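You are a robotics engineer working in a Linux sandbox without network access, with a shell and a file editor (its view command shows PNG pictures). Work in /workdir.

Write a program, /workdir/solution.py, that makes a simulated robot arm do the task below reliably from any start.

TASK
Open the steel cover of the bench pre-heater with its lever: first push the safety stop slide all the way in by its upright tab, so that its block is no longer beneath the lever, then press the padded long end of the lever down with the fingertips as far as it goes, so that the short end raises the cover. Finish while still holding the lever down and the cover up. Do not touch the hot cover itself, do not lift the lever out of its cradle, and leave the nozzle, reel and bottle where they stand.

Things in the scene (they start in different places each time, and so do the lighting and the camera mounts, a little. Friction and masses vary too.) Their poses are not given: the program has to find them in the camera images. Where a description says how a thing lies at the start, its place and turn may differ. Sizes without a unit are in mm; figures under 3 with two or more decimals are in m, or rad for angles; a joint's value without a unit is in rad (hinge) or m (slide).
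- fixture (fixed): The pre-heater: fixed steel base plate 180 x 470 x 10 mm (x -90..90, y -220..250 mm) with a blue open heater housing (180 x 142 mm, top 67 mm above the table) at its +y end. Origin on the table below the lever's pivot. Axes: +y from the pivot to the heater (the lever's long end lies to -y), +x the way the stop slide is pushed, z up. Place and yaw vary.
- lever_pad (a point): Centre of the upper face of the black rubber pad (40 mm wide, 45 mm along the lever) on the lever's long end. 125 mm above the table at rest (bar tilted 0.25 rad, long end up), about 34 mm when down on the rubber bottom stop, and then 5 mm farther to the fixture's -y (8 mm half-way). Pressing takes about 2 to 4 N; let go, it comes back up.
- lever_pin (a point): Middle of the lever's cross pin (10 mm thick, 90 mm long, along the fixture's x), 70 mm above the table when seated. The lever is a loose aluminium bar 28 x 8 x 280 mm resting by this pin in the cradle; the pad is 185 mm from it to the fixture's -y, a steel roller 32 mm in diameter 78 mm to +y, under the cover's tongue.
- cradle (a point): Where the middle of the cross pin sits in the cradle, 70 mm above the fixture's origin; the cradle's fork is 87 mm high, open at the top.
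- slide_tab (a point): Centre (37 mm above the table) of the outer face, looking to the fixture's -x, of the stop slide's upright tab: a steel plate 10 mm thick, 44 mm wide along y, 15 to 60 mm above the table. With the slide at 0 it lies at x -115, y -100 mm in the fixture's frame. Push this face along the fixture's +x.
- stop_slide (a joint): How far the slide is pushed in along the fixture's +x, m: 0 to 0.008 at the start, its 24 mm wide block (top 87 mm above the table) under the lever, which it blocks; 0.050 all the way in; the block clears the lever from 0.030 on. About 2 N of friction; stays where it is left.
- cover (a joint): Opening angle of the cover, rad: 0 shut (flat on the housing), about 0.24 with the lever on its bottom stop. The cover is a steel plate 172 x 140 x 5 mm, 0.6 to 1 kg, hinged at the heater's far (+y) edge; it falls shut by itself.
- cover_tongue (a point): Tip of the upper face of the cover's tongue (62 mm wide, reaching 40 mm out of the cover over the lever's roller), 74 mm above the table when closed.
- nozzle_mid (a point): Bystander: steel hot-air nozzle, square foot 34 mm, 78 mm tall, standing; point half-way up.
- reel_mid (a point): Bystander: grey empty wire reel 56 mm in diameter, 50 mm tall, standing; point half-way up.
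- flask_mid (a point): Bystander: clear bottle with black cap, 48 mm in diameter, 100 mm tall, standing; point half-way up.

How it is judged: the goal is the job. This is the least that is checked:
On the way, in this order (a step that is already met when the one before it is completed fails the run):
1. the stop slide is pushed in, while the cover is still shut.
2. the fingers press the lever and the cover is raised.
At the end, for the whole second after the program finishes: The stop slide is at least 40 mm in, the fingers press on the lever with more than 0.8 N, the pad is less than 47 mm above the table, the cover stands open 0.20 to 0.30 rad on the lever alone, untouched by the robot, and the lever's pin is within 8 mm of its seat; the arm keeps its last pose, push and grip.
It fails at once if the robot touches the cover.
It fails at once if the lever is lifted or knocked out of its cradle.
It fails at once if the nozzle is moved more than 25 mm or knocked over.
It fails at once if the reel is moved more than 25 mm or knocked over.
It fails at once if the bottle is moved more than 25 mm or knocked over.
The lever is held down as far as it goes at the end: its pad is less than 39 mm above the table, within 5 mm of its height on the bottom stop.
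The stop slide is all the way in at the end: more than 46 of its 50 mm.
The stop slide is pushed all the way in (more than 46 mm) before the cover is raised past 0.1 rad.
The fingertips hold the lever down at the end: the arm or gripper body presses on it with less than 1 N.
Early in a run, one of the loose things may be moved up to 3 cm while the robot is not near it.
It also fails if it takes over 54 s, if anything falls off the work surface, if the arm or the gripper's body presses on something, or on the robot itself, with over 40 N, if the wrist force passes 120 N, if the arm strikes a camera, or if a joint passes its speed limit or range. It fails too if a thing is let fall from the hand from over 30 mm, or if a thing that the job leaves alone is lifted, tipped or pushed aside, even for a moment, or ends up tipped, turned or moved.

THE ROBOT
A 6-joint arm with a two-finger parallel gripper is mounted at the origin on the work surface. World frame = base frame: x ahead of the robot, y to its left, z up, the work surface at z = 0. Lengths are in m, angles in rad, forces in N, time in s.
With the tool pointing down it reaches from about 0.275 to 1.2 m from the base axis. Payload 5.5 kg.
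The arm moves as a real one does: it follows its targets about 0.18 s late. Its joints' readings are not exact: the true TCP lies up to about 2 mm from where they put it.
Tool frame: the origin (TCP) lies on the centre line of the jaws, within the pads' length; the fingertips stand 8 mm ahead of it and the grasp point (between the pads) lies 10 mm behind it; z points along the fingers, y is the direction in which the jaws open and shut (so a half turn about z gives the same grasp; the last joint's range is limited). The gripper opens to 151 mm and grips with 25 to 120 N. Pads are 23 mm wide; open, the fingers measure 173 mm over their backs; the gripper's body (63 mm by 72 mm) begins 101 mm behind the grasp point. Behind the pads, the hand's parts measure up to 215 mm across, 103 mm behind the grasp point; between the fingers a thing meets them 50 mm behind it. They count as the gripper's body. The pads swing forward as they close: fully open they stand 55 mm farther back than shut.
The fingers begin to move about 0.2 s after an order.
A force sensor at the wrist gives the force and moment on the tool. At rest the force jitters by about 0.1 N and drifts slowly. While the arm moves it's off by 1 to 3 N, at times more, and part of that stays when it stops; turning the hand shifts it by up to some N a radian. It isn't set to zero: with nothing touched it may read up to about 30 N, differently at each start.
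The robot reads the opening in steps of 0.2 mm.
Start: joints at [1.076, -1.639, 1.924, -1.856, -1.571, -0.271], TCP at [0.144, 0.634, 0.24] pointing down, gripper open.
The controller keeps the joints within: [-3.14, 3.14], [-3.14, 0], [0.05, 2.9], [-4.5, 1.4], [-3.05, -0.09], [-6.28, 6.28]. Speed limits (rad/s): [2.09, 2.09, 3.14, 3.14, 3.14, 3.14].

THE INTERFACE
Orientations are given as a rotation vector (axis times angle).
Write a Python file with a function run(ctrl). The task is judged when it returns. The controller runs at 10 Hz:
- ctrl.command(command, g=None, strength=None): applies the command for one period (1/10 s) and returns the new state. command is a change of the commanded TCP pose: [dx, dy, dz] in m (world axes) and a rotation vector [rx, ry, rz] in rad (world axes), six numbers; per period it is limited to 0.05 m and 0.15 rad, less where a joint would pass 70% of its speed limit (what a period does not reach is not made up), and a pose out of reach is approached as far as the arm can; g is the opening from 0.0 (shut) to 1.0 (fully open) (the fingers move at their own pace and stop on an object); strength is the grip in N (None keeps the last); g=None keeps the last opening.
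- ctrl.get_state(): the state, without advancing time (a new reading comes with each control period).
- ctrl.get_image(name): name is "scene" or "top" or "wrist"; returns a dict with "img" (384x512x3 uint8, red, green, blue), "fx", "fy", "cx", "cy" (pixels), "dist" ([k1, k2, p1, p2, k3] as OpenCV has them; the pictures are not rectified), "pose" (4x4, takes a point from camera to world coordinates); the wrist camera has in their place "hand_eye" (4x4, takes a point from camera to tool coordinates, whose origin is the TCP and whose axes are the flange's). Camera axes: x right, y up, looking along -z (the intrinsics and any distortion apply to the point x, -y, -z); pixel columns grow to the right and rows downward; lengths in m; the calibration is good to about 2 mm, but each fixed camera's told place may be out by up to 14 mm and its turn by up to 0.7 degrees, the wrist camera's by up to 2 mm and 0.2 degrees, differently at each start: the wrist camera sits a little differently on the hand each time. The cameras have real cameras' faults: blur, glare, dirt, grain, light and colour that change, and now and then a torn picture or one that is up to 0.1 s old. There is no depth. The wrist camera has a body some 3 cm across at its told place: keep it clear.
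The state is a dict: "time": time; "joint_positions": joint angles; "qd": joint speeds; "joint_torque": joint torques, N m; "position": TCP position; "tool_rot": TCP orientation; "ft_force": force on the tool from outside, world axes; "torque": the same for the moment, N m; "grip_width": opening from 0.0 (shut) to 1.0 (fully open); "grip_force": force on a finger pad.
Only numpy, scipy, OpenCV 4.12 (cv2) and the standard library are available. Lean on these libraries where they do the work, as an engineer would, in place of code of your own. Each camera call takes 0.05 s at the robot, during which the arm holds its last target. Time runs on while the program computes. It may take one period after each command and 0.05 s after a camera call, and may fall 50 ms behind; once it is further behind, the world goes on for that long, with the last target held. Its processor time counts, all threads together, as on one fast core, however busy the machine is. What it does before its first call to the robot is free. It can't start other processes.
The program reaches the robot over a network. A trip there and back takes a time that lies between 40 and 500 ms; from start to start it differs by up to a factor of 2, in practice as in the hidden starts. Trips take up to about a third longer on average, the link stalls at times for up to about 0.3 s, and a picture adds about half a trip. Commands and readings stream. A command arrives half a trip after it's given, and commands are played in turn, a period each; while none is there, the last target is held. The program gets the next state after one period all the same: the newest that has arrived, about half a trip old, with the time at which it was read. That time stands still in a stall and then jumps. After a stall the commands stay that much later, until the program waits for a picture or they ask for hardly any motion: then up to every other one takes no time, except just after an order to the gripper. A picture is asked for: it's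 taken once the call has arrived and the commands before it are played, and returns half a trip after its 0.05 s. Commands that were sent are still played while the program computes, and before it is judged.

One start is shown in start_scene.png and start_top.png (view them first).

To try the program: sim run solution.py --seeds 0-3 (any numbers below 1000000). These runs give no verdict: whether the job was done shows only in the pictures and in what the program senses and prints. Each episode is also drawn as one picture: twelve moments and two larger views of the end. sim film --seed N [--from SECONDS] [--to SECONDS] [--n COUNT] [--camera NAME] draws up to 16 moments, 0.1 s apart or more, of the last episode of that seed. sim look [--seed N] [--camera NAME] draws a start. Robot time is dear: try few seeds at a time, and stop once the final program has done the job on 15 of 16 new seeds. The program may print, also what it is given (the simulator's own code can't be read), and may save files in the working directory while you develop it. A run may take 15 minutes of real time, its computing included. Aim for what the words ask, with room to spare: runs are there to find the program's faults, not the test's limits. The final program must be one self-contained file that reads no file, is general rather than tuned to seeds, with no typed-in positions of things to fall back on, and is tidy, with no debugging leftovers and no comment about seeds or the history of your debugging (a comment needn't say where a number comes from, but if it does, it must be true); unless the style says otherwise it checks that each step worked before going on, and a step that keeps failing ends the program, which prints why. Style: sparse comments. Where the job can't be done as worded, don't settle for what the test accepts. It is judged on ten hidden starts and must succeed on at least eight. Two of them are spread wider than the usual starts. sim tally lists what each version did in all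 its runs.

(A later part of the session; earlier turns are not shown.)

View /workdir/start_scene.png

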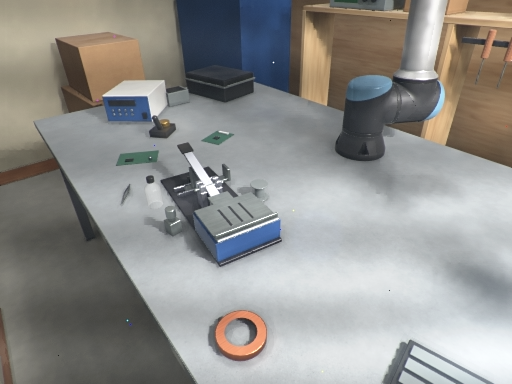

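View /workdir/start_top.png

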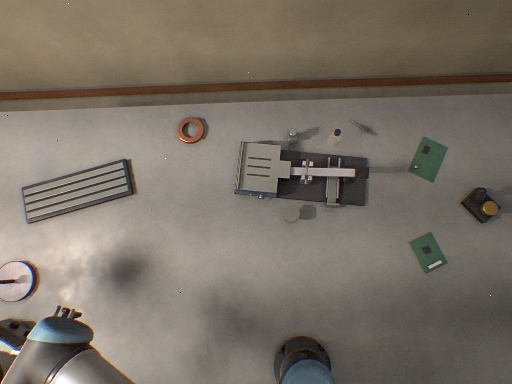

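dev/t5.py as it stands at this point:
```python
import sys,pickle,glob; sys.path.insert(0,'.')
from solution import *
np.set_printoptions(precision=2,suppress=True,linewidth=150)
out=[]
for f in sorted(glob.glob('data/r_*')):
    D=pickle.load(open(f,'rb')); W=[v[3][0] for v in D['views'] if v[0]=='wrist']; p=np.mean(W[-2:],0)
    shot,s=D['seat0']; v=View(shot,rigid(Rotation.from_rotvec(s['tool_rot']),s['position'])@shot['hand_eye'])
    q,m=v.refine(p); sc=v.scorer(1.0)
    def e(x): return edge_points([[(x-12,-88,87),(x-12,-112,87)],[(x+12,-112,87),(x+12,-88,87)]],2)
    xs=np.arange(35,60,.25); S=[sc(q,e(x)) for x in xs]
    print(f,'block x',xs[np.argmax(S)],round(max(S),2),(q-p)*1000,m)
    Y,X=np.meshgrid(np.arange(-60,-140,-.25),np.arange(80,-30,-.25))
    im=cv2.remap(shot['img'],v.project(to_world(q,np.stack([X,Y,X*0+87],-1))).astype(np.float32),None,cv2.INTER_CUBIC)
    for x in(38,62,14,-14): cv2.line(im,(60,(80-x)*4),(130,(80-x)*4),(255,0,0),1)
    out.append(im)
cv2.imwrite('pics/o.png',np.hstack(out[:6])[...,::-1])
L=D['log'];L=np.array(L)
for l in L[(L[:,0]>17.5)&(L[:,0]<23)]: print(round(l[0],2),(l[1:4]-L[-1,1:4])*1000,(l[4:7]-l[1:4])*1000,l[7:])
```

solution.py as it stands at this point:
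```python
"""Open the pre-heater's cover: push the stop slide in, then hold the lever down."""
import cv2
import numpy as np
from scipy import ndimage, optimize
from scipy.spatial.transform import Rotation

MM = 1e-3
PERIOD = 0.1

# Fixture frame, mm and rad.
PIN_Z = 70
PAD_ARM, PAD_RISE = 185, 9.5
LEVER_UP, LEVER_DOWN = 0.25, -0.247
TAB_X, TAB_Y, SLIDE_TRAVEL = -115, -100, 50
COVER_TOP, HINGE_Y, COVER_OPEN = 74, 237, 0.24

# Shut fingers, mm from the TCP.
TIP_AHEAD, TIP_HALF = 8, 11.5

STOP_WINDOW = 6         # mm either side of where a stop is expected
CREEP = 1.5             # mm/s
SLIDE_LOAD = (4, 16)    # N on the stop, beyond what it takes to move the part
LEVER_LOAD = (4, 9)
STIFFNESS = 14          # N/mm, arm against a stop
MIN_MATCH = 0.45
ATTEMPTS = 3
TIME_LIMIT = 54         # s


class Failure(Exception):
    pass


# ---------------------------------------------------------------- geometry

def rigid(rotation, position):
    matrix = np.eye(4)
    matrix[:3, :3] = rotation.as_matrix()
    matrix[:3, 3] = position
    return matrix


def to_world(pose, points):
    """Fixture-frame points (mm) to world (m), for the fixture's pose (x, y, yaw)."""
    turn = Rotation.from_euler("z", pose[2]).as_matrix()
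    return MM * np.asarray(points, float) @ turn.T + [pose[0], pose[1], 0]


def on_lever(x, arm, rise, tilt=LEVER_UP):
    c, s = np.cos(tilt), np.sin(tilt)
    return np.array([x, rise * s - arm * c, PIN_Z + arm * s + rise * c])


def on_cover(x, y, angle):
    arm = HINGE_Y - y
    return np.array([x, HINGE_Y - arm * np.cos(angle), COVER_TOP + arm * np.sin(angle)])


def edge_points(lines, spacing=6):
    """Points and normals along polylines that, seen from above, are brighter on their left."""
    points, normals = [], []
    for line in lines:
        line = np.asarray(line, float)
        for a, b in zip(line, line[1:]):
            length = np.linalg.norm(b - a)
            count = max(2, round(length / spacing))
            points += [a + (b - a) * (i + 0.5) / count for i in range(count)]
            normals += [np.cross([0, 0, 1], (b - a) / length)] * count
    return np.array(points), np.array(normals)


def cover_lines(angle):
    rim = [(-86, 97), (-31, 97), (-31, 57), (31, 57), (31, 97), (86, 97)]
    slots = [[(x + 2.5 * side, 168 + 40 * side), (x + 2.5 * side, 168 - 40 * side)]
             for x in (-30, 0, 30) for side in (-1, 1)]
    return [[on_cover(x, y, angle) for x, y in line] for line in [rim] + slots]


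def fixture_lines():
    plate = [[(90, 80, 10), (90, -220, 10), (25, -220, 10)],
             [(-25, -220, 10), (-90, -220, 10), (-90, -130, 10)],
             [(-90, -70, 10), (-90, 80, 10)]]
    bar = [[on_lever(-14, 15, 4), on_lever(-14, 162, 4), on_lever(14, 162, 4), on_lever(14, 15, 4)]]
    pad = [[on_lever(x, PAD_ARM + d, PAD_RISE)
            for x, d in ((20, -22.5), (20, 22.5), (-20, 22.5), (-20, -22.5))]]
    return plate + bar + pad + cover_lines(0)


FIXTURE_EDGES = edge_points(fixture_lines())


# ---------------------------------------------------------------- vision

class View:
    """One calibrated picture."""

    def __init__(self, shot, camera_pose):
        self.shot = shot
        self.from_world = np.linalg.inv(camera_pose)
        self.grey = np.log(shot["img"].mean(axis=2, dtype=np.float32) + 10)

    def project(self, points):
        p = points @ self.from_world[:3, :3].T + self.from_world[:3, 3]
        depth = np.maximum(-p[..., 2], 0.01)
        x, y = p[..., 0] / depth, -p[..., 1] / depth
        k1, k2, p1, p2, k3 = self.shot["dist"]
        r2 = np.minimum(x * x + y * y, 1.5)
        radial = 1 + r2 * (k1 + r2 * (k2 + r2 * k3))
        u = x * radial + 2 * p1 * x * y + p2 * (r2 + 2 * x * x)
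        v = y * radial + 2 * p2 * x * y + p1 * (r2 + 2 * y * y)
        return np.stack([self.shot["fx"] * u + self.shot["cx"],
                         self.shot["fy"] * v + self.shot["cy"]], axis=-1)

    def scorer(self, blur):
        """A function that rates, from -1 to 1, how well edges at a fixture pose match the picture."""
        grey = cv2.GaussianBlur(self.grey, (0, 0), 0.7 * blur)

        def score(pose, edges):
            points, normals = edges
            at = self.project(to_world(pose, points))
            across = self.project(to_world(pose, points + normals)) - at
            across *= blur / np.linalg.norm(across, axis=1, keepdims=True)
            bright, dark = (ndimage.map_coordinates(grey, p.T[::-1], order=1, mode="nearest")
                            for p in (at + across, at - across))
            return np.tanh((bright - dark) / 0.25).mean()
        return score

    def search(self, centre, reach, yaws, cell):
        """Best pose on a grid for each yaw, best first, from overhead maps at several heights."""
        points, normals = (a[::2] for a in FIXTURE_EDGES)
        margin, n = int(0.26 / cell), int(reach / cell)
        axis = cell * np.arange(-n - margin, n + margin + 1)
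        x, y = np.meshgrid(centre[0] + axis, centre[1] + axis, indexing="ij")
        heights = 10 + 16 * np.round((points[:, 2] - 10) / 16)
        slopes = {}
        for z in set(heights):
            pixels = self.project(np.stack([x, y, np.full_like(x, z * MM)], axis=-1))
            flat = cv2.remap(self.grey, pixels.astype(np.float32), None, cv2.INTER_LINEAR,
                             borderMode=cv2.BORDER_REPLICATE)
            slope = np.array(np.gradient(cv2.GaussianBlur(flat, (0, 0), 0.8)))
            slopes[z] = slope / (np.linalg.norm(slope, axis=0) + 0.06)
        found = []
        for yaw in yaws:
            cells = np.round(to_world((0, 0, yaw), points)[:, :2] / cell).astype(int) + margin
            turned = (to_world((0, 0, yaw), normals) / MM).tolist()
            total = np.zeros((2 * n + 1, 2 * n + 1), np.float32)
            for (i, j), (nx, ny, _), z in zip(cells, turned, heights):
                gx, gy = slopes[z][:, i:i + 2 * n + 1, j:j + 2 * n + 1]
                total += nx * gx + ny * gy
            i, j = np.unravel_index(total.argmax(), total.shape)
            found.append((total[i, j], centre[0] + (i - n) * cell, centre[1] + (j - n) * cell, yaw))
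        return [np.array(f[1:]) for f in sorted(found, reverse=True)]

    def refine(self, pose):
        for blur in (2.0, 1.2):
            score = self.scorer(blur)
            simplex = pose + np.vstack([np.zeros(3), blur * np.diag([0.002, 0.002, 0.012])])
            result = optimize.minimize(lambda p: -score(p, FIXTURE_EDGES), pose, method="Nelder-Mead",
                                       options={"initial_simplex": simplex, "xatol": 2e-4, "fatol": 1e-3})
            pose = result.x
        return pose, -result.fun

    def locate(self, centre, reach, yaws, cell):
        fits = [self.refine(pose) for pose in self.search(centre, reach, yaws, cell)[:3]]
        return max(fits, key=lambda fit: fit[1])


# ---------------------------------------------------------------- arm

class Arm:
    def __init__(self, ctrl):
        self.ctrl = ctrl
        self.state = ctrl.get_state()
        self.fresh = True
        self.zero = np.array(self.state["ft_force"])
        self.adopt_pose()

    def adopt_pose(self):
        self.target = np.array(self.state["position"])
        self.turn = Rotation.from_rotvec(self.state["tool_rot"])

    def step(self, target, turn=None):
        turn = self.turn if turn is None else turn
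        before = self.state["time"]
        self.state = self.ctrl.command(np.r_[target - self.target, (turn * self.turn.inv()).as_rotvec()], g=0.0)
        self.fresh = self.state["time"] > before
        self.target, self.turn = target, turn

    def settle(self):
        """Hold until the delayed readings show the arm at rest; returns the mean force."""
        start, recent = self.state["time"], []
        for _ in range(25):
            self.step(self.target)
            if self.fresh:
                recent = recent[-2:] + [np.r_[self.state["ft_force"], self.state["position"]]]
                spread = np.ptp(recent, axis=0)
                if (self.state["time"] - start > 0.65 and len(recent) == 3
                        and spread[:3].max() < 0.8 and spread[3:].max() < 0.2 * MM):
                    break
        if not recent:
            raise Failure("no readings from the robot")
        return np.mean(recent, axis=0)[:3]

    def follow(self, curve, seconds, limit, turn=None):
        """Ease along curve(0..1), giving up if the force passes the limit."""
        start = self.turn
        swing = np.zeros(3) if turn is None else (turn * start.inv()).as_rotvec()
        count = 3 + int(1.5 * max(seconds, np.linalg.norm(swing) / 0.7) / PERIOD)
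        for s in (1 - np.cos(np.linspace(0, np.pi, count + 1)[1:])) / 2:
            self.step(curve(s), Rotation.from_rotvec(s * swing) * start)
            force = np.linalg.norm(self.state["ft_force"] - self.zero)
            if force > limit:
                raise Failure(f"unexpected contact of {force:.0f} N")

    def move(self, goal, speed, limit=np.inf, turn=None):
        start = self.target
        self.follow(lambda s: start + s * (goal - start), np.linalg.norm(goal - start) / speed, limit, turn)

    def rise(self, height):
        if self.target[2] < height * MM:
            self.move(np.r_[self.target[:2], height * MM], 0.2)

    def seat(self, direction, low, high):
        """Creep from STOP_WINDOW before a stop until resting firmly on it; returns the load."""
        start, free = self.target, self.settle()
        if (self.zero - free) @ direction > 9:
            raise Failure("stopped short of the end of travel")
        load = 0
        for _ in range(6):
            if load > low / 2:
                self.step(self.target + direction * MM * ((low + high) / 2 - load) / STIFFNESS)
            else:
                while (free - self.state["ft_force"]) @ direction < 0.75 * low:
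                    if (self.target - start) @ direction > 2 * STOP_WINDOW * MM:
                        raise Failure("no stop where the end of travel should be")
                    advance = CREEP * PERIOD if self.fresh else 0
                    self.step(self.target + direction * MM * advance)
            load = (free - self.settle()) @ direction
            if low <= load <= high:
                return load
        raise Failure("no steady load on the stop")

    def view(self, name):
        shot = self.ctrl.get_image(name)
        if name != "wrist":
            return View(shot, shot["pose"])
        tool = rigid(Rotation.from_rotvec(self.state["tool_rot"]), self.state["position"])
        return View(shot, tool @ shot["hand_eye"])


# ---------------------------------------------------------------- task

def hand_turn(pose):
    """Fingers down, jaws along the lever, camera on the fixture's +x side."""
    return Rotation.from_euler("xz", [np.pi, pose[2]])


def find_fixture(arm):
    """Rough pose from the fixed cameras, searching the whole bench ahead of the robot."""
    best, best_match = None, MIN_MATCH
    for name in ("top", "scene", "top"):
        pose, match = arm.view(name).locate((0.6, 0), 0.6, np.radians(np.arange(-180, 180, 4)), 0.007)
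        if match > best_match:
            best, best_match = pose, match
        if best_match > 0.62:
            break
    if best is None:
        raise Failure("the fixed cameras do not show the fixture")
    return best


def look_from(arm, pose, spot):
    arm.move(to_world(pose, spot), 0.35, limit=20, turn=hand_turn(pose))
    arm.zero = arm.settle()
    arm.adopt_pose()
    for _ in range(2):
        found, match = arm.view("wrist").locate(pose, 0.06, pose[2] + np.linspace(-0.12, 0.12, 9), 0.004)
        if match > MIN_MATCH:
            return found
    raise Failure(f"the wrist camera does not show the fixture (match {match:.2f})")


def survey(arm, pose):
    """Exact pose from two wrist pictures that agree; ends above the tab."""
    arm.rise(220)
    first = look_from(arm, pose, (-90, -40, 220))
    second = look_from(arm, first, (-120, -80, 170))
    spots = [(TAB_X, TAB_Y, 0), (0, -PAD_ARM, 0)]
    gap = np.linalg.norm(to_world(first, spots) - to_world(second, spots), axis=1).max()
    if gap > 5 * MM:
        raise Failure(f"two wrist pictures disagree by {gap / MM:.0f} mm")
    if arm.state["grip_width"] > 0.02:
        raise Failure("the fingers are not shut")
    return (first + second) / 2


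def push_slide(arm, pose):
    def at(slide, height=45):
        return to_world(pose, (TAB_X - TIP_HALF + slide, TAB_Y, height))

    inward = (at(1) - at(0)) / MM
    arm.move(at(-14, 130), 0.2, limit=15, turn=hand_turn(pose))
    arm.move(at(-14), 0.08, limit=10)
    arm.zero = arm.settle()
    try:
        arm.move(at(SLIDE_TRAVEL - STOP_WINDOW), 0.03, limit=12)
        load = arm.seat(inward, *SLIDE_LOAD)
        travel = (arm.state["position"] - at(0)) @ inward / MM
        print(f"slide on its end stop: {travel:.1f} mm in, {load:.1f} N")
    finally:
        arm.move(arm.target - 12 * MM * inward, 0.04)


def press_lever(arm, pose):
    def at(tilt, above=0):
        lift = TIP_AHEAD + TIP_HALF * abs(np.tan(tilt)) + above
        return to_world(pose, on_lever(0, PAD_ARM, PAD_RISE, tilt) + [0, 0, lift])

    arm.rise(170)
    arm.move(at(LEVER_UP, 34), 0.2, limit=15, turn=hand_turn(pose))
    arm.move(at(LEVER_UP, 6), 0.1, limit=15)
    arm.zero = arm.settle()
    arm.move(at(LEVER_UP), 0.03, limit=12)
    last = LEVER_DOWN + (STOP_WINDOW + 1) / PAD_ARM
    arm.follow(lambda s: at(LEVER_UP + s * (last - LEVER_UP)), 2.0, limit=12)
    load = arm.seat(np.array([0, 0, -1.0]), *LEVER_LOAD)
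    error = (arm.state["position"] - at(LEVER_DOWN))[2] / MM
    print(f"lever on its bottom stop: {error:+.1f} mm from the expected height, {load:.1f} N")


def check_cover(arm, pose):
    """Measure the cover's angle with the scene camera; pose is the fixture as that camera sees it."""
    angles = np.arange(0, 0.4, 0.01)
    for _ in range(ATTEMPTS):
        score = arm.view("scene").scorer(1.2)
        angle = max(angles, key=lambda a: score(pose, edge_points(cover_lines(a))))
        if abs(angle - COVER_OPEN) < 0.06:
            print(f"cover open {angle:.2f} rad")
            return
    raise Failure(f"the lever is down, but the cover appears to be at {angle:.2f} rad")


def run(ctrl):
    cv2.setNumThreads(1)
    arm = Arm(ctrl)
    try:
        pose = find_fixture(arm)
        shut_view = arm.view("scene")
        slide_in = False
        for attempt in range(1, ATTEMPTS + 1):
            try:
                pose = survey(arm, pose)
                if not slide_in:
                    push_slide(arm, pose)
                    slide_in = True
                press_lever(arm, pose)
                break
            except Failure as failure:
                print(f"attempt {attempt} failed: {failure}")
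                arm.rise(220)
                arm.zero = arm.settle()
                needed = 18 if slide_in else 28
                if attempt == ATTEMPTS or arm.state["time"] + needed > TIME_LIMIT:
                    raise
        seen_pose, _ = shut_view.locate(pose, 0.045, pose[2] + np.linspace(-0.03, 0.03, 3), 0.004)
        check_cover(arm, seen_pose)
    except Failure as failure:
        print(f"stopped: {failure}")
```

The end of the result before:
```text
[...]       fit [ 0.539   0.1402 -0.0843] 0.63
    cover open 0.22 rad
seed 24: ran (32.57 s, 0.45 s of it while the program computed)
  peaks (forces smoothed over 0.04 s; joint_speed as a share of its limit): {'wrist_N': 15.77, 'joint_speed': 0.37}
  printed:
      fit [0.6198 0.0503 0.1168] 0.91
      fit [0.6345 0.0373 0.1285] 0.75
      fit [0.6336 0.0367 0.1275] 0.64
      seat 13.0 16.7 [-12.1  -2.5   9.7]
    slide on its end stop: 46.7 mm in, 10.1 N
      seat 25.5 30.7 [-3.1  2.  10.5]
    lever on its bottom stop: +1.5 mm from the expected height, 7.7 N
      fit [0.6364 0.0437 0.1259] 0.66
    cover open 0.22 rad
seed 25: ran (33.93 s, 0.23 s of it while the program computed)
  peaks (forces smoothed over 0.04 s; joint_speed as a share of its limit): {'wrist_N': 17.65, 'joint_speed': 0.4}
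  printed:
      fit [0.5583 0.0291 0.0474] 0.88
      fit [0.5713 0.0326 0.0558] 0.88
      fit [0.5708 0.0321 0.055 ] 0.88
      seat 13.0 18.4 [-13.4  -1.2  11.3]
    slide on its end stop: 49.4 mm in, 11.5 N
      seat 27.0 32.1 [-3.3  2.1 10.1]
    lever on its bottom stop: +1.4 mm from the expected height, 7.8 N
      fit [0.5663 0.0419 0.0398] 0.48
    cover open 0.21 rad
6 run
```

```bash
cd /workdir; sed -i 's/TIP_AHEAD, TIP_HALF = 8, 11.5/TIP_AHEAD, TIP_HALF = 8, 13/' solution.py; sed -i '/^L=D/,$d' dev/t5.py; python3 dev/t5.py; python3 - <<'E'
import pickle,glob,numpy as np,cv2
A=[]
for f in sorted(glob.glob('data/r_*')):
    D=pickle.load(open(f,'rb'));L=np.array(D['log']);F=np.linalg.norm(L[:,7:],axis=1)
    dt=np.diff(L[:,0])
    st=(L[:,6]<.135)&(L[:,6]>.055)&(L[:,0]>L[-1,0]-12)
    print(f,'free',F[L[:,6]>.14].max().round(1),'descent',F[(L[:,0]<11.5)&(L[:,6]<.14)].max().round(1),'stroke',F[st].max().round(1),'maxgap',dt.max().round(2),(dt==0).sum())
    A.append([v for v in D['views'] if v[0]=='wrist'][1][1]['img'][:270,40:440])
A+=[A[0]*0]*2
cv2.imwrite('pics/o.png',np.vstack([np.hstack(A[i:i+4]) for i in(0,4,8)])[...,::-1])
E
```

View /workdir/pics/o.png

```text
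data/r_502_-78.pkl block x 49.75 0.4 [-0.95  0.57 -0.34] 0.7462394833564758
data/r_542_122.pkl block x 51.5 0.31 [-0.16  0.21  1.72] 0.7086775898933411
data/r_544_25.pkl block x 49.75 0.45 [-0.01  0.53  0.93] 0.8776971101760864
data/r_558_29.pkl block x 50.5 0.43 [-0.45 -0.16  0.77] 0.7814106941223145
data/r_561_100.pkl block x 50.0 0.46 [-0.53  0.02  0.83] 0.8556756973266602
data/r_561_159.pkl block x 49.75 0.35 [-0.49  0.05  0.92] 0.7889902591705322
data/r_588_-26.pkl block x 50.25 0.42 [0.03 0.2  0.96] 0.8204565048217773
data/r_596_140.pkl block x 50.25 0.31 [-0.32 -0.39  0.77] 0.8170182704925537
data/r_619_-5.pkl block x 49.0 0.33 [-0.28  0.16  2.24] 0.7839407920837402
data/r_619_50.pkl block x 50.75 0.42 [-0.61 -0.46  1.97] 0.590060293674469
data/r_502_-78.pkl free 2.0 descent 2.3 stroke 4.0 maxgap 0.38 5
data/r_542_122.pkl free 4.0 descent 3.5 stroke 3.8 maxgap 0.31 2
data/r_544_25.pkl free 2.6 descent 1.1 stroke 3.6 maxgap 0.4 3
data/r_558_29.pkl free 2.0 descent 2.8 stroke 3.2 maxgap 0.36 2
data/r_561_100.pkl free 1.8 descent 0.9 stroke 3.5 maxgap 0.42 2
data/r_561_159.pkl free 2.4 descent 1.0 stroke 3.4 maxgap 0.38 5
data/r_588_-26.pkl free 3.5 descent 1.1 stroke 3.5 maxgap 0.43 5
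data/r_596_140.pkl free 2.6 descent 0.8 stroke 3.1 maxgap 0.37 4
data/r_619_-5.pkl free 1.7 descent 1.2 stroke 4.1 maxgap 0.34 4
data/r_619_50.pkl free 2.8 descent 3.0 stroke 3.5 maxgap 0.34 2
```

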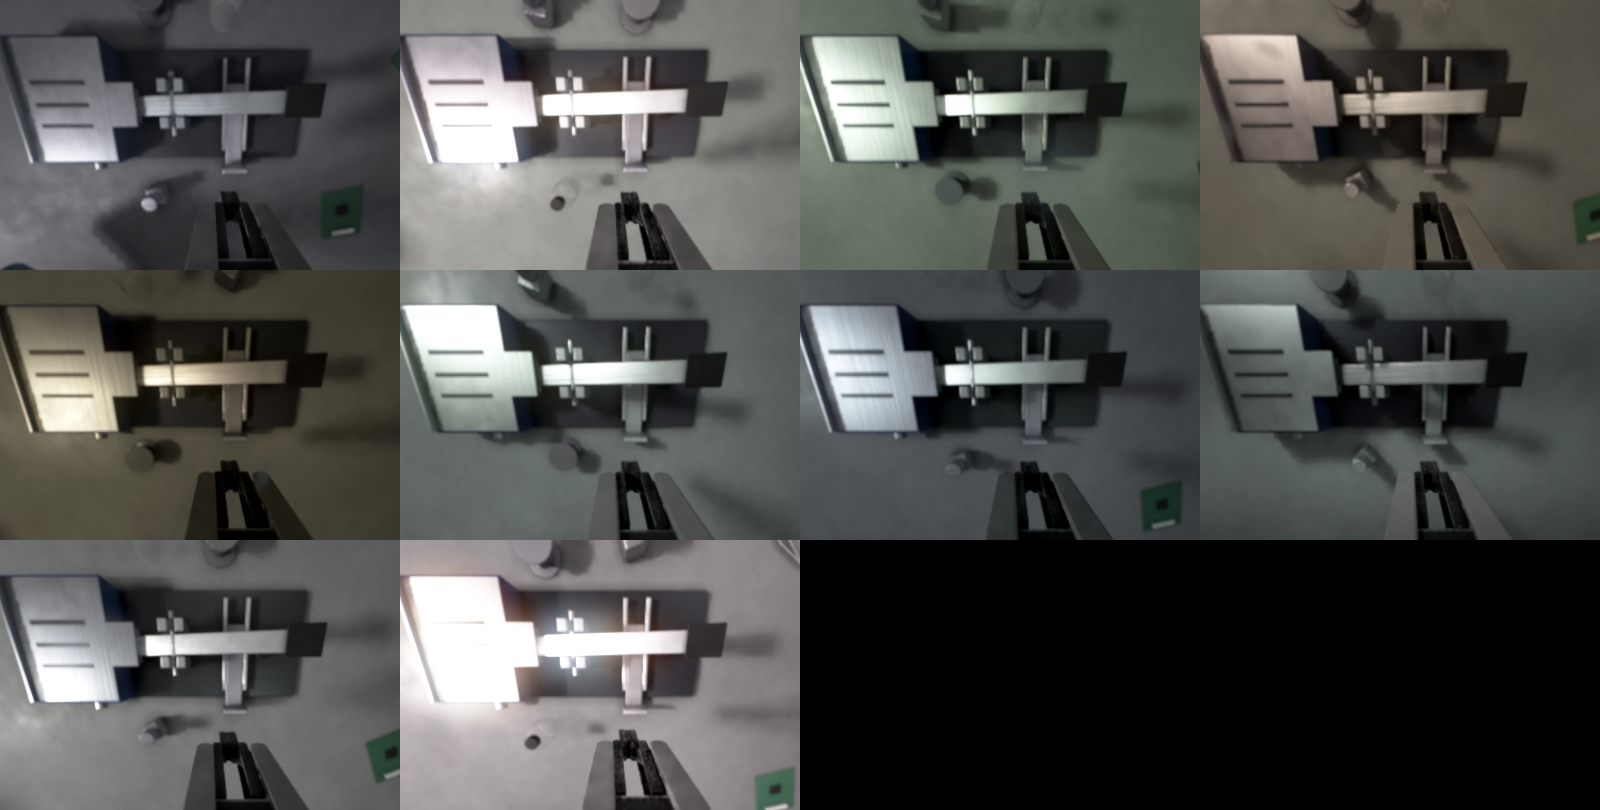

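```bash
cd /workdir; sed -i 's/^MIN_MATCH = 0.45/MIN_MATCH = 0.35/' solution.py
(cat solution.py; cat <<'E'
_p=press_lever; _n=[0]
def press_lever(arm,pose):
    _n[0]+=1
    if _n[0]==1:
        _f=arm.seat
        def bad(*a):
            del arm.seat; raise Failure('injected')
        arm.seat=bad
    _p(arm,pose)
E
) > dev/fault.py; sim run dev/fault.py --seeds 30; sed -n '1,30p;160,400p' solution.py
```

```text
seed 30: ran (48.14 s, 0.41 s of it while the program computed)
  peaks (forces smoothed over 0.04 s; joint_speed as a share of its limit): {'wrist_N': 15.64, 'joint_speed': 0.41}
  printed:
    slide on its end stop: 51.0 mm in, 10.6 N
    attempt 1 failed: injected
    lever on its bottom stop: +0.7 mm from the expected height, 8.5 N
    cover open 0.23 rad
seed 30 drawn, picture: /workdir/pics/film_22_30.png
1 run
"""Open the pre-heater's cover: push the stop slide in, then hold the lever down."""
import cv2
import numpy as np
from scipy import ndimage, optimize
from scipy.spatial.transform import Rotation

MM = 1e-3
PERIOD = 0.1

# Fixture frame, mm and rad.
PIN_Z = 70
PAD_ARM, PAD_RISE = 185, 9.5
LEVER_UP, LEVER_DOWN = 0.25, -0.247
TAB_X, TAB_Y, SLIDE_TRAVEL = -115, -100, 50
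COVER_TOP, HINGE_Y, COVER_OPEN = 74, 237, 0.24

# Shut fingers, mm from the TCP.
TIP_AHEAD, TIP_HALF = 8, 13

STOP_WINDOW = 6         # mm either side of where a stop is expected
CREEP = 1.5             # mm/s
SLIDE_LOAD = (4, 16)    # N on the stop, beyond what it takes to move the part
LEVER_LOAD = (4, 9)
STIFFNESS = 14          # N/mm, arm against a stop
MIN_MATCH = 0.35
ATTEMPTS = 3
TIME_LIMIT = 54         # s


class Failure(Exception):
            pose = result.x
        return pose, -result.fun

    def locate(self, centre, reach, yaws, cell):
        fits = [self.refine(pose) for pose in self.search(centre, reach, yaws, cell)[:3]]
        return max(fits, key=lambda fit: fit[1])


# ---------------------------------------------------------------- arm

class Arm:
    def __init__(self, ctrl):
        self.ctrl = ctrl
        self.state = ctrl.get_state()
        self.fresh = True
        self.zero = np.array(self.state["ft_force"])
        self.adopt_pose()

    def adopt_pose(self):
        self.target = np.array(self.state["position"])
        self.turn = Rotation.from_rotvec(self.state["tool_rot"])

    def step(self, target, turn=None):
        turn = self.turn if turn is None else turn
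        before = self.state["time"]
        self.state = self.ctrl.command(np.r_[target - self.target, (turn * self.turn.inv()).as_rotvec()], g=0.0)
        self.fresh = self.state["time"] > before
        self.target, self.turn = target, turn

    def settle(self):
        """Hold until the delayed readings show the arm at rest; returns the mean force."""
        start, recent = self.state["time"], []
        for _ in range(25):
            self.step(self.target)
            if self.fresh:
                recent = recent[-2:] + [np.r_[self.state["ft_force"], self.state["position"]]]
                spread = np.ptp(recent, axis=0)
                if (self.state["time"] - start > 0.65 and len(recent) == 3
                        and spread[:3].max() < 0.8 and spread[3:].max() < 0.2 * MM):
                    break
        if not recent:
            raise Failure("no readings from the robot")
        return np.mean(recent, axis=0)[:3]

    def follow(self, curve, seconds, limit, turn=None):
        """Ease along curve(0..1), giving up if the force passes the limit."""
        start = self.turn
        swing = np.zeros(3) if turn is None else (turn * start.inv()).as_rotvec()
        count = 3 + int(1.5 * max(seconds, np.linalg.norm(swing) / 0.7) / PERIOD)
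        for s in (1 - np.cos(np.linspace(0, np.pi, count + 1)[1:])) / 2:
            self.step(curve(s), Rotation.from_rotvec(s * swing) * start)
            force = np.linalg.norm(self.state["ft_force"] - self.zero)
            if force > limit:
                raise Failure(f"unexpected contact of {force:.0f} N")

    def move(self, goal, speed, limit=np.inf, turn=None):
        start = self.target
        self.follow(lambda s: start + s * (goal - start), np.linalg.norm(goal - start) / speed, limit, turn)

    def rise(self, height):
        if self.target[2] < height * MM:
            self.move(np.r_[self.target[:2], height * MM], 0.2)

    def seat(self, direction, low, high):
        """Creep from STOP_WINDOW before a stop until resting firmly on it; returns the load."""
        start, free = self.target, self.settle()
        if (self.zero - free) @ direction > 9:
            raise Failure("stopped short of the end of travel")
        load = 0
        for _ in range(6):
            if load > low / 2:
                self.step(self.target + direction * MM * ((low + high) / 2 - load) / STIFFNESS)
            else:
                while (free - self.state["ft_force"]) @ direction < 0.75 * low:
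                    if (self.target - start) @ direction > 2 * STOP_WINDOW * MM:
                        raise Failure("no stop where the end of travel should be")
                    advance = CREEP * PERIOD if self.fresh else 0
                    self.step(self.target + direction * MM * advance)
            load = (free - self.settle()) @ direction
            if low <= load <= high:
                return load
        raise Failure("no steady load on the stop")

    def view(self, name):
        shot = self.ctrl.get_image(name)
        if name != "wrist":
            return View(shot, shot["pose"])
        tool = rigid(Rotation.from_rotvec(self.state["tool_rot"]), self.state["position"])
        return View(shot, tool @ shot["hand_eye"])


# ---------------------------------------------------------------- task

def hand_turn(pose):
    """Fingers down, jaws along the lever, camera on the fixture's +x side."""
    return Rotation.from_euler("xz", [np.pi, pose[2]])


def find_fixture(arm):
    """Rough pose from the fixed cameras, searching the whole bench ahead of the robot."""
    best, best_match = None, MIN_MATCH
    for name in ("top", "scene", "top"):
        pose, match = arm.view(name).locate((0.6, 0), 0.6, np.radians(np.arange(-180, 180, 4)), 0.007)
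        if match > best_match:
            best, best_match = pose, match
        if best_match > 0.62:
            break
    if best is None:
        raise Failure("the fixed cameras do not show the fixture")
    return best


def look_from(arm, pose, spot):
    arm.move(to_world(pose, spot), 0.35, limit=20, turn=hand_turn(pose))
    arm.zero = arm.settle()
    arm.adopt_pose()
    for _ in range(2):
        found, match = arm.view("wrist").locate(pose, 0.06, pose[2] + np.linspace(-0.12, 0.12, 9), 0.004)
        if match > MIN_MATCH:
            return found
    raise Failure(f"the wrist camera does not show the fixture (match {match:.2f})")


def survey(arm, pose):
    """Exact pose from two wrist pictures that agree; ends above the tab."""
    arm.rise(220)
    first = look_from(arm, pose, (-90, -40, 220))
    second = look_from(arm, first, (-120, -80, 170))
    spots = [(TAB_X, TAB_Y, 0), (0, -PAD_ARM, 0)]
    gap = np.linalg.norm(to_world(first, spots) - to_world(second, spots), axis=1).max()
    if gap > 5 * MM:
        raise Failure(f"two wrist pictures disagree by {gap / MM:.0f} mm")
    if arm.state["grip_width"] > 0.02:
        raise Failure("the fingers are not shut")
    return (first + second) / 2


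def push_slide(arm, pose):
    def at(slide, height=45):
        return to_world(pose, (TAB_X - TIP_HALF + slide, TAB_Y, height))

    inward = (at(1) - at(0)) / MM
    arm.move(at(-14, 130), 0.2, limit=15, turn=hand_turn(pose))
    arm.move(at(-14), 0.08, limit=10)
    arm.zero = arm.settle()
    try:
        arm.move(at(SLIDE_TRAVEL - STOP_WINDOW), 0.03, limit=12)
        load = arm.seat(inward, *SLIDE_LOAD)
        travel = (arm.state["position"] - at(0)) @ inward / MM
        print(f"slide on its end stop: {travel:.1f} mm in, {load:.1f} N")
    finally:
        arm.move(arm.target - 12 * MM * inward, 0.04)


def press_lever(arm, pose):
    def at(tilt, above=0):
        lift = TIP_AHEAD + TIP_HALF * abs(np.tan(tilt)) + above
        return to_world(pose, on_lever(0, PAD_ARM, PAD_RISE, tilt) + [0, 0, lift])

    arm.rise(170)
    arm.move(at(LEVER_UP, 34), 0.2, limit=15, turn=hand_turn(pose))
    arm.move(at(LEVER_UP, 6), 0.1, limit=15)
    arm.zero = arm.settle()
    arm.move(at(LEVER_UP), 0.03, limit=12)
    last = LEVER_DOWN + (STOP_WINDOW + 1) / PAD_ARM
    arm.follow(lambda s: at(LEVER_UP + s * (last - LEVER_UP)), 2.0, limit=12)
    load = arm.seat(np.array([0, 0, -1.0]), *LEVER_LOAD)
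    error = (arm.state["position"] - at(LEVER_DOWN))[2] / MM
    print(f"lever on its bottom stop: {error:+.1f} mm from the expected height, {load:.1f} N")


def check_cover(arm, pose):
    """Measure the cover's angle with the scene camera; pose is the fixture as that camera sees it."""
    angles = np.arange(0, 0.4, 0.01)
    for _ in range(ATTEMPTS):
        score = arm.view("scene").scorer(1.2)
        angle = max(angles, key=lambda a: score(pose, edge_points(cover_lines(a))))
        if abs(angle - COVER_OPEN) < 0.06:
            print(f"cover open {angle:.2f} rad")
            return
    raise Failure(f"the lever is down, but the cover appears to be at {angle:.2f} rad")


def run(ctrl):
    cv2.setNumThreads(1)
    arm = Arm(ctrl)
    try:
        pose = find_fixture(arm)
        shut_view = arm.view("scene")
        slide_in = False
        for attempt in range(1, ATTEMPTS + 1):
            try:
                pose = survey(arm, pose)
                if not slide_in:
                    push_slide(arm, pose)
                    slide_in = True
                press_lever(arm, pose)
                break
            except Failure as failure:
                print(f"attempt {attempt} failed: {failure}")
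                arm.rise(220)
                arm.zero = arm.settle()
                needed = 18 if slide_in else 28
                if attempt == ATTEMPTS or arm.state["time"] + needed > TIME_LIMIT:
                    raise
        seen_pose, _ = shut_view.locate(pose, 0.045, pose[2] + np.linspace(-0.03, 0.03, 3), 0.004)
        check_cover(arm, seen_pose)
    except Failure as failure:
        print(f"stopped: {failure}")
```

```bash
cd /workdir; sim run solution.py --seeds 100-107 | grep -v printed:
```

```text
seed 100: ran (34.25 s, 0.27 s of it while the program computed)
  peaks (forces smoothed over 0.04 s; joint_speed as a share of its limit): {'wrist_N': 16.57, 'joint_speed': 0.36}
    slide on its end stop: 50.2 mm in, 9.7 N
    lever on its bottom stop: +0.5 mm from the expected height, 7.8 N
    cover open 0.24 rad
seed 101: ran (35.51 s, 0.33 s of it while the program computed)
  peaks (forces smoothed over 0.04 s; joint_speed as a share of its limit): {'wrist_N': 14.4, 'joint_speed': 0.41}
    slide on its end stop: 51.0 mm in, 9.7 N
    lever on its bottom stop: +0.8 mm from the expected height, 8.1 N
    cover open 0.22 rad
seed 102: ran (33.99 s, 0.3 s of it while the program computed)
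  peaks (forces smoothed over 0.04 s; joint_speed as a share of its limit): {'wrist_N': 20.3, 'joint_speed': 0.34}
    slide on its end stop: 49.3 mm in, 12.8 N
    lever on its bottom stop: +0.7 mm from the expected height, 7.9 N
    cover open 0.21 rad
seed 103: ran (35.78 s, 0.3 s of it while the program computed)
  peaks (forces smoothed over 0.04 s; joint_speed as a share of its limit): {'wrist_N': 17.15, 'joint_speed': 0.43}
    slide on its end stop: 51.4 mm in, 11.6 N
    lever on its bottom stop: +0.4 mm from the expected height, 8.4 N
    cover open 0.21 rad
seed 104: ran (33.87 s, 0.2 s of it while the program computed)
  peaks (forces smoothed over 0.04 s; joint_speed as a share of its limit): {'wrist_N': 18.78, 'joint_speed': 0.3}
    slide on its end stop: 50.5 mm in, 11.5 N
    lever on its bottom stop: +1.0 mm from the expected height, 6.7 N
    cover open 0.23 rad
seed 105: ran (34.45 s, 0.47 s of it while the program computed)
  peaks (forces smoothed over 0.04 s; joint_speed as a share of its limit): {'wrist_N': 19.93, 'joint_speed': 0.37}
    slide on its end stop: 49.3 mm in, 13.0 N
    lever on its bottom stop: +0.3 mm from the expected height, 8.9 N
    cover open 0.23 rad
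seed 106: ran (34.83 s, 0.61 s of it while the program computed)
  peaks (forces smoothed over 0.04 s; joint_speed as a share of its limit): {'wrist_N': 16.22, 'joint_speed': 0.42}
    slide on its end stop: 49.9 mm in, 10.4 N
    lever on its bottom stop: +0.7 mm from the expected height, 7.5 N
    cover open 0.24 rad
seed 107: ran (34.14 s, 0.57 s of it while the program computed)
  peaks (forces smoothed over 0.04 s; joint_speed as a share of its limit): {'wrist_N': 16.12, 'joint_speed': 0.32}
    slide on its end stop: 49.1 mm in, 10.2 N
    lever on its bottom stop: +0.7 mm from the expected height, 7.6 N
    cover open 0.21 rad
seed 100 drawn, picture: /workdir/pics/film_30_100.png
seed 101 drawn, picture: /workdir/pics/film_30_101.png
seed 102 drawn, picture: /workdir/pics/film_30_102.png
seed 103 drawn, picture: /workdir/pics/film_30_103.png
seed 104 drawn, picture: /workdir/pics/film_30_104.png
seed 105 drawn, picture: /workdir/pics/film_30_105.png
seed 106 drawn, picture: /workdir/pics/film_30_106.png
seed 107 drawn, picture: /workdir/pics/film_30_107.png
8 run
```

```bash
cd /workdir; sim run solution.py --seeds 108-115 | grep -v printed:; sim tally; python3 - <<'E'
import cv2,glob,numpy as np
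F=sorted(glob.glob('pics/film_*_1[01][0-9].png'),key=lambda f:f[-7:]); print(len(F))
I=[cv2.imread(f) for f in F]
W=[cv2.resize(i[675:1075,:480],(420,350),interpolation=cv2.INTER_AREA) for i in I]
cv2.imwrite('pics/ends.png',np.vstack([np.hstack(W[k:k+4]) for k in range(0,16,4)]))
S=[cv2.resize(np.hstack([i[65:195,85:235],i[515:645,985:1135]]),None,fx=1.6,fy=1.6,interpolation=cv2.INTER_CUBIC) for i in I]
cv2.imwrite('pics/pairs.png',np.vstack([np.hstack(S[k:k+4]) for k in range(0,16,4)]))
E
```

View /workdir/pics/ends.png

View /workdir/pics/pairs.png

```text
seed 108: ran (35.13 s, 0.28 s of it while the program computed)
  peaks (forces smoothed over 0.04 s; joint_speed as a share of its limit): {'wrist_N': 14.06, 'joint_speed': 0.38}
    slide on its end stop: 51.5 mm in, 8.7 N
    lever on its bottom stop: +0.5 mm from the expected height, 7.3 N
    cover open 0.23 rad
seed 109: ran (33.96 s, 0.33 s of it while the program computed)
  peaks (forces smoothed over 0.04 s; joint_speed as a share of its limit): {'wrist_N': 17.05, 'joint_speed': 0.4}
    slide on its end stop: 49.4 mm in, 10.6 N
    lever on its bottom stop: +0.1 mm from the expected height, 8.2 N
    cover open 0.21 rad
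seed 110: ran (33.95 s, 0.28 s of it while the program computed)
  peaks (forces smoothed over 0.04 s; joint_speed as a share of its limit): {'wrist_N': 19.23, 'joint_speed': 0.34}
    slide on its end stop: 50.5 mm in, 12.4 N
    lever on its bottom stop: +0.9 mm from the expected height, 5.9 N
    cover open 0.21 rad
seed 111: ran (34.45 s, 0.29 s of it while the program computed)
  peaks (forces smoothed over 0.04 s; joint_speed as a share of its limit): {'wrist_N': 18.49, 'joint_speed': 0.37}
    slide on its end stop: 50.1 mm in, 12.0 N
    lever on its bottom stop: +0.7 mm from the expected height, 8.5 N
    cover open 0.22 rad
seed 112: ran (34.3 s, 0.31 s of it while the program computed)
  peaks (forces smoothed over 0.04 s; joint_speed as a share of its limit): {'wrist_N': 20.03, 'joint_speed': 0.3}
    slide on its end stop: 48.9 mm in, 12.4 N
    lever on its bottom stop: +0.5 mm from the expected height, 8.5 N
    cover open 0.23 rad
seed 113: ran (33.82 s, 0.3 s of it while the program computed)
  peaks (forces smoothed over 0.04 s; joint_speed as a share of its limit): {'wrist_N': 15.33, 'joint_speed': 0.48}
    slide on its end stop: 48.5 mm in, 10.8 N
    lever on its bottom stop: +0.4 mm from the expected height, 7.5 N
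    cover open 0.22 rad
seed 114: ran (35.63 s, 0.31 s of it while the program computed)
  peaks (forces smoothed over 0.04 s; joint_speed as a share of its limit): {'wrist_N': 15.6, 'joint_speed': 0.45}
    slide on its end stop: 50.9 mm in, 10.9 N
    lever on its bottom stop: +0.6 mm from the expected height, 6.4 N
    cover open 0.22 rad
seed 115: ran (33.42 s, 0.31 s of it while the program computed)
  peaks (forces smoothed over 0.04 s; joint_speed as a share of its limit): {'wrist_N': 12.45, 'joint_speed': 0.49}
    slide on its end stop: 49.2 mm in, 8.7 N
    lever on its bottom stop: +1.0 mm from the expected height, 7.6 N
    cover open 0.24 rad
seed 108 drawn, picture: /workdir/pics/film_38_108.png
seed 109 drawn, picture: /workdir/pics/film_38_109.png
seed 110 drawn, picture: /workdir/pics/film_38_110.png
seed 111 drawn, picture: /workdir/pics/film_38_111.png
seed 112 drawn, picture: /workdir/pics/film_38_112.png
seed 113 drawn, picture: /workdir/pics/film_38_113.png
seed 114 drawn, picture: /workdir/pics/film_38_114.png
seed 115 drawn, picture: /workdir/pics/film_38_115.png
8 run
version 1, dev/grab.py: 8 runs, on seeds 0-7; peak wrist force 0 N, highest fall 0 mm, largest shift of a thing to be left alone 0 mm
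version 2, dev/grab2.py: 2 runs, on seeds 1-2; peak wrist force 1 N, highest fall 0 mm, largest shift of a thing to be left alone 0 mm
version 3, dev/exp.py: 1 runs, on seeds 1; peak wrist force 28 N, highest fall 0 mm, largest shift of a thing to be left alone 0 mm
version 4, dev/logged.py: 4 runs, on seeds 10-13; peak wrist force 20 N, highest fall 0 mm, largest shift of a thing to be left alone 0 mm
version 5, dev/logged.py: 6 runs, on seeds 20-25; peak wrist force 23 N, highest fall 0 mm, largest shift of a thing to be left alone 0 mm
version 6, dev/fault.py: 1 runs, on seeds 30; peak wrist force 16 N, highest fall 0 mm, largest shift of a thing to be left alone 0 mm
version 7, solution.py as it stands: 16 runs, on seeds 100-115; peak wrist force 20 N, highest fall 0 mm, largest shift of a thing to be left alone 0 mm
16
```

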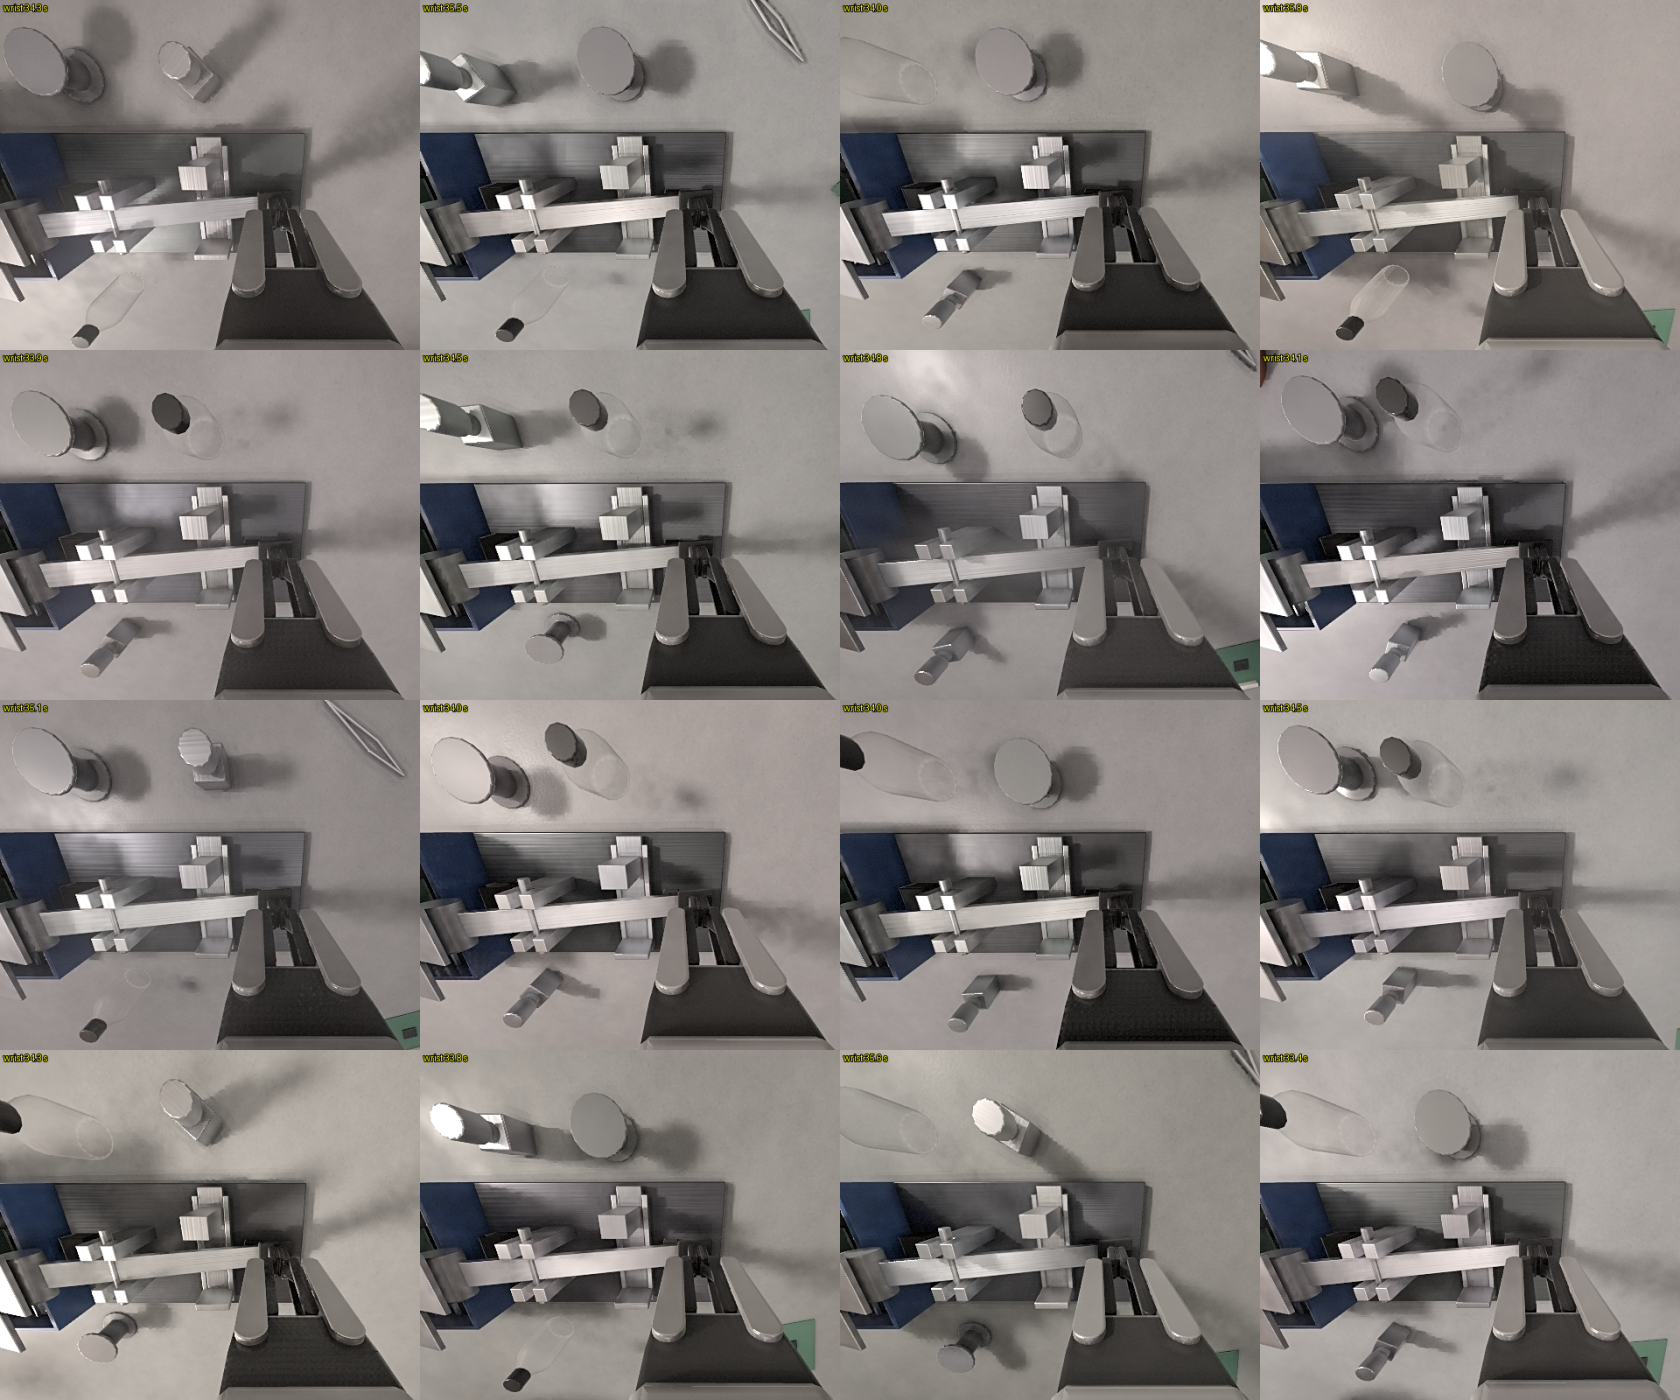

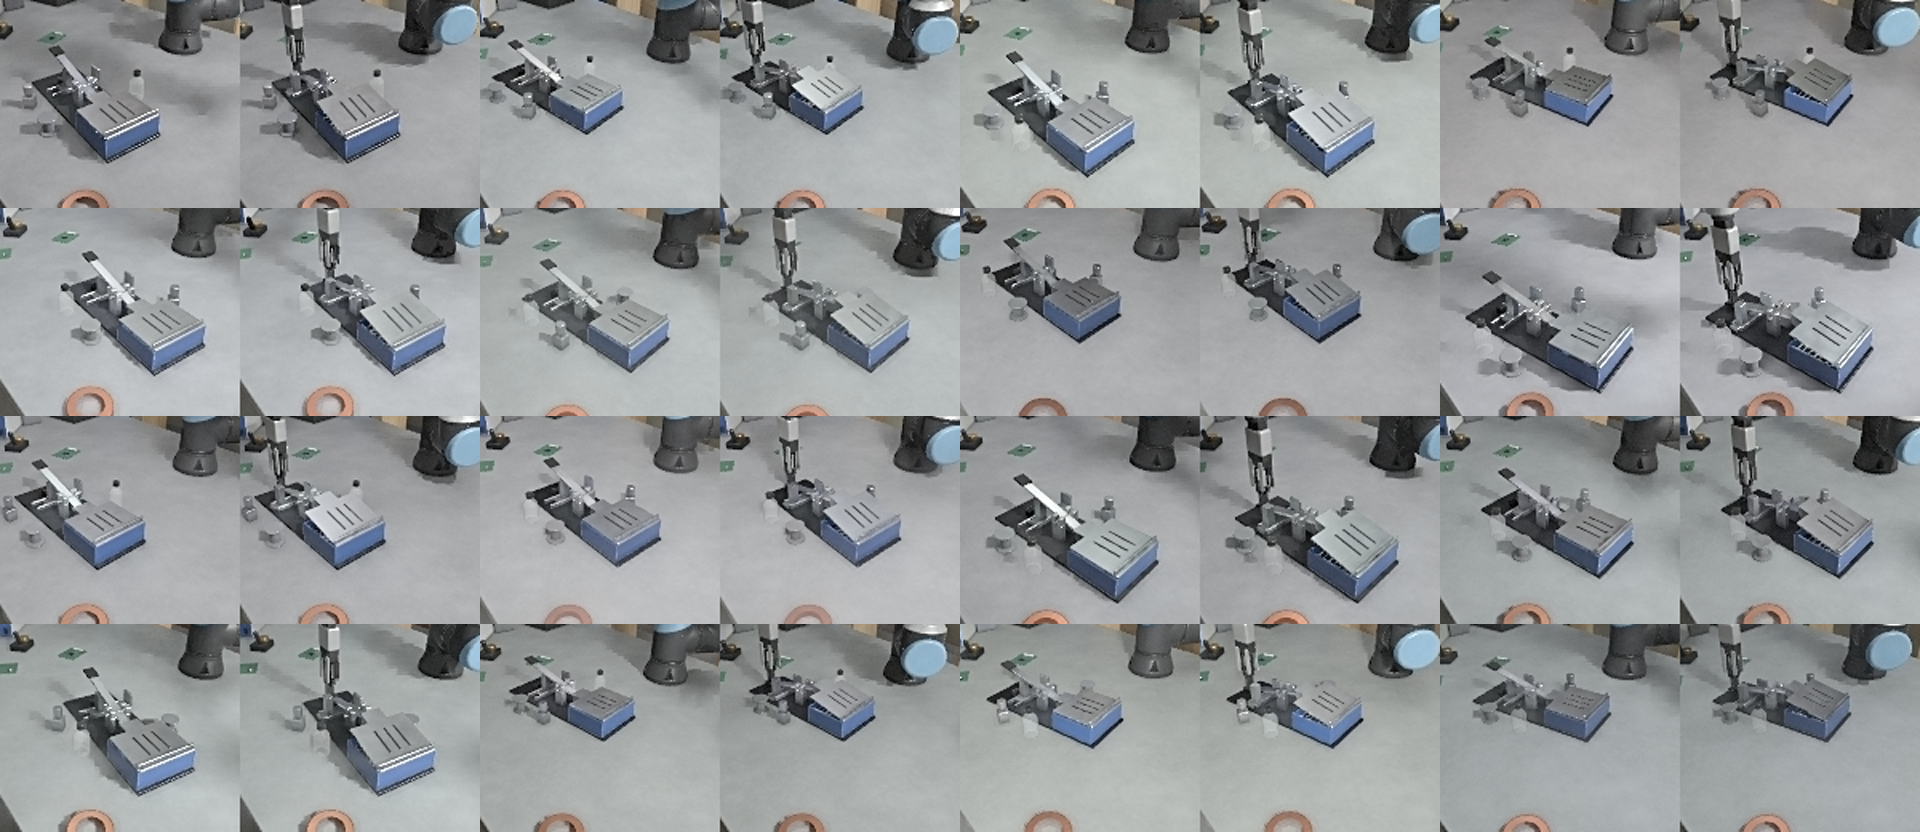

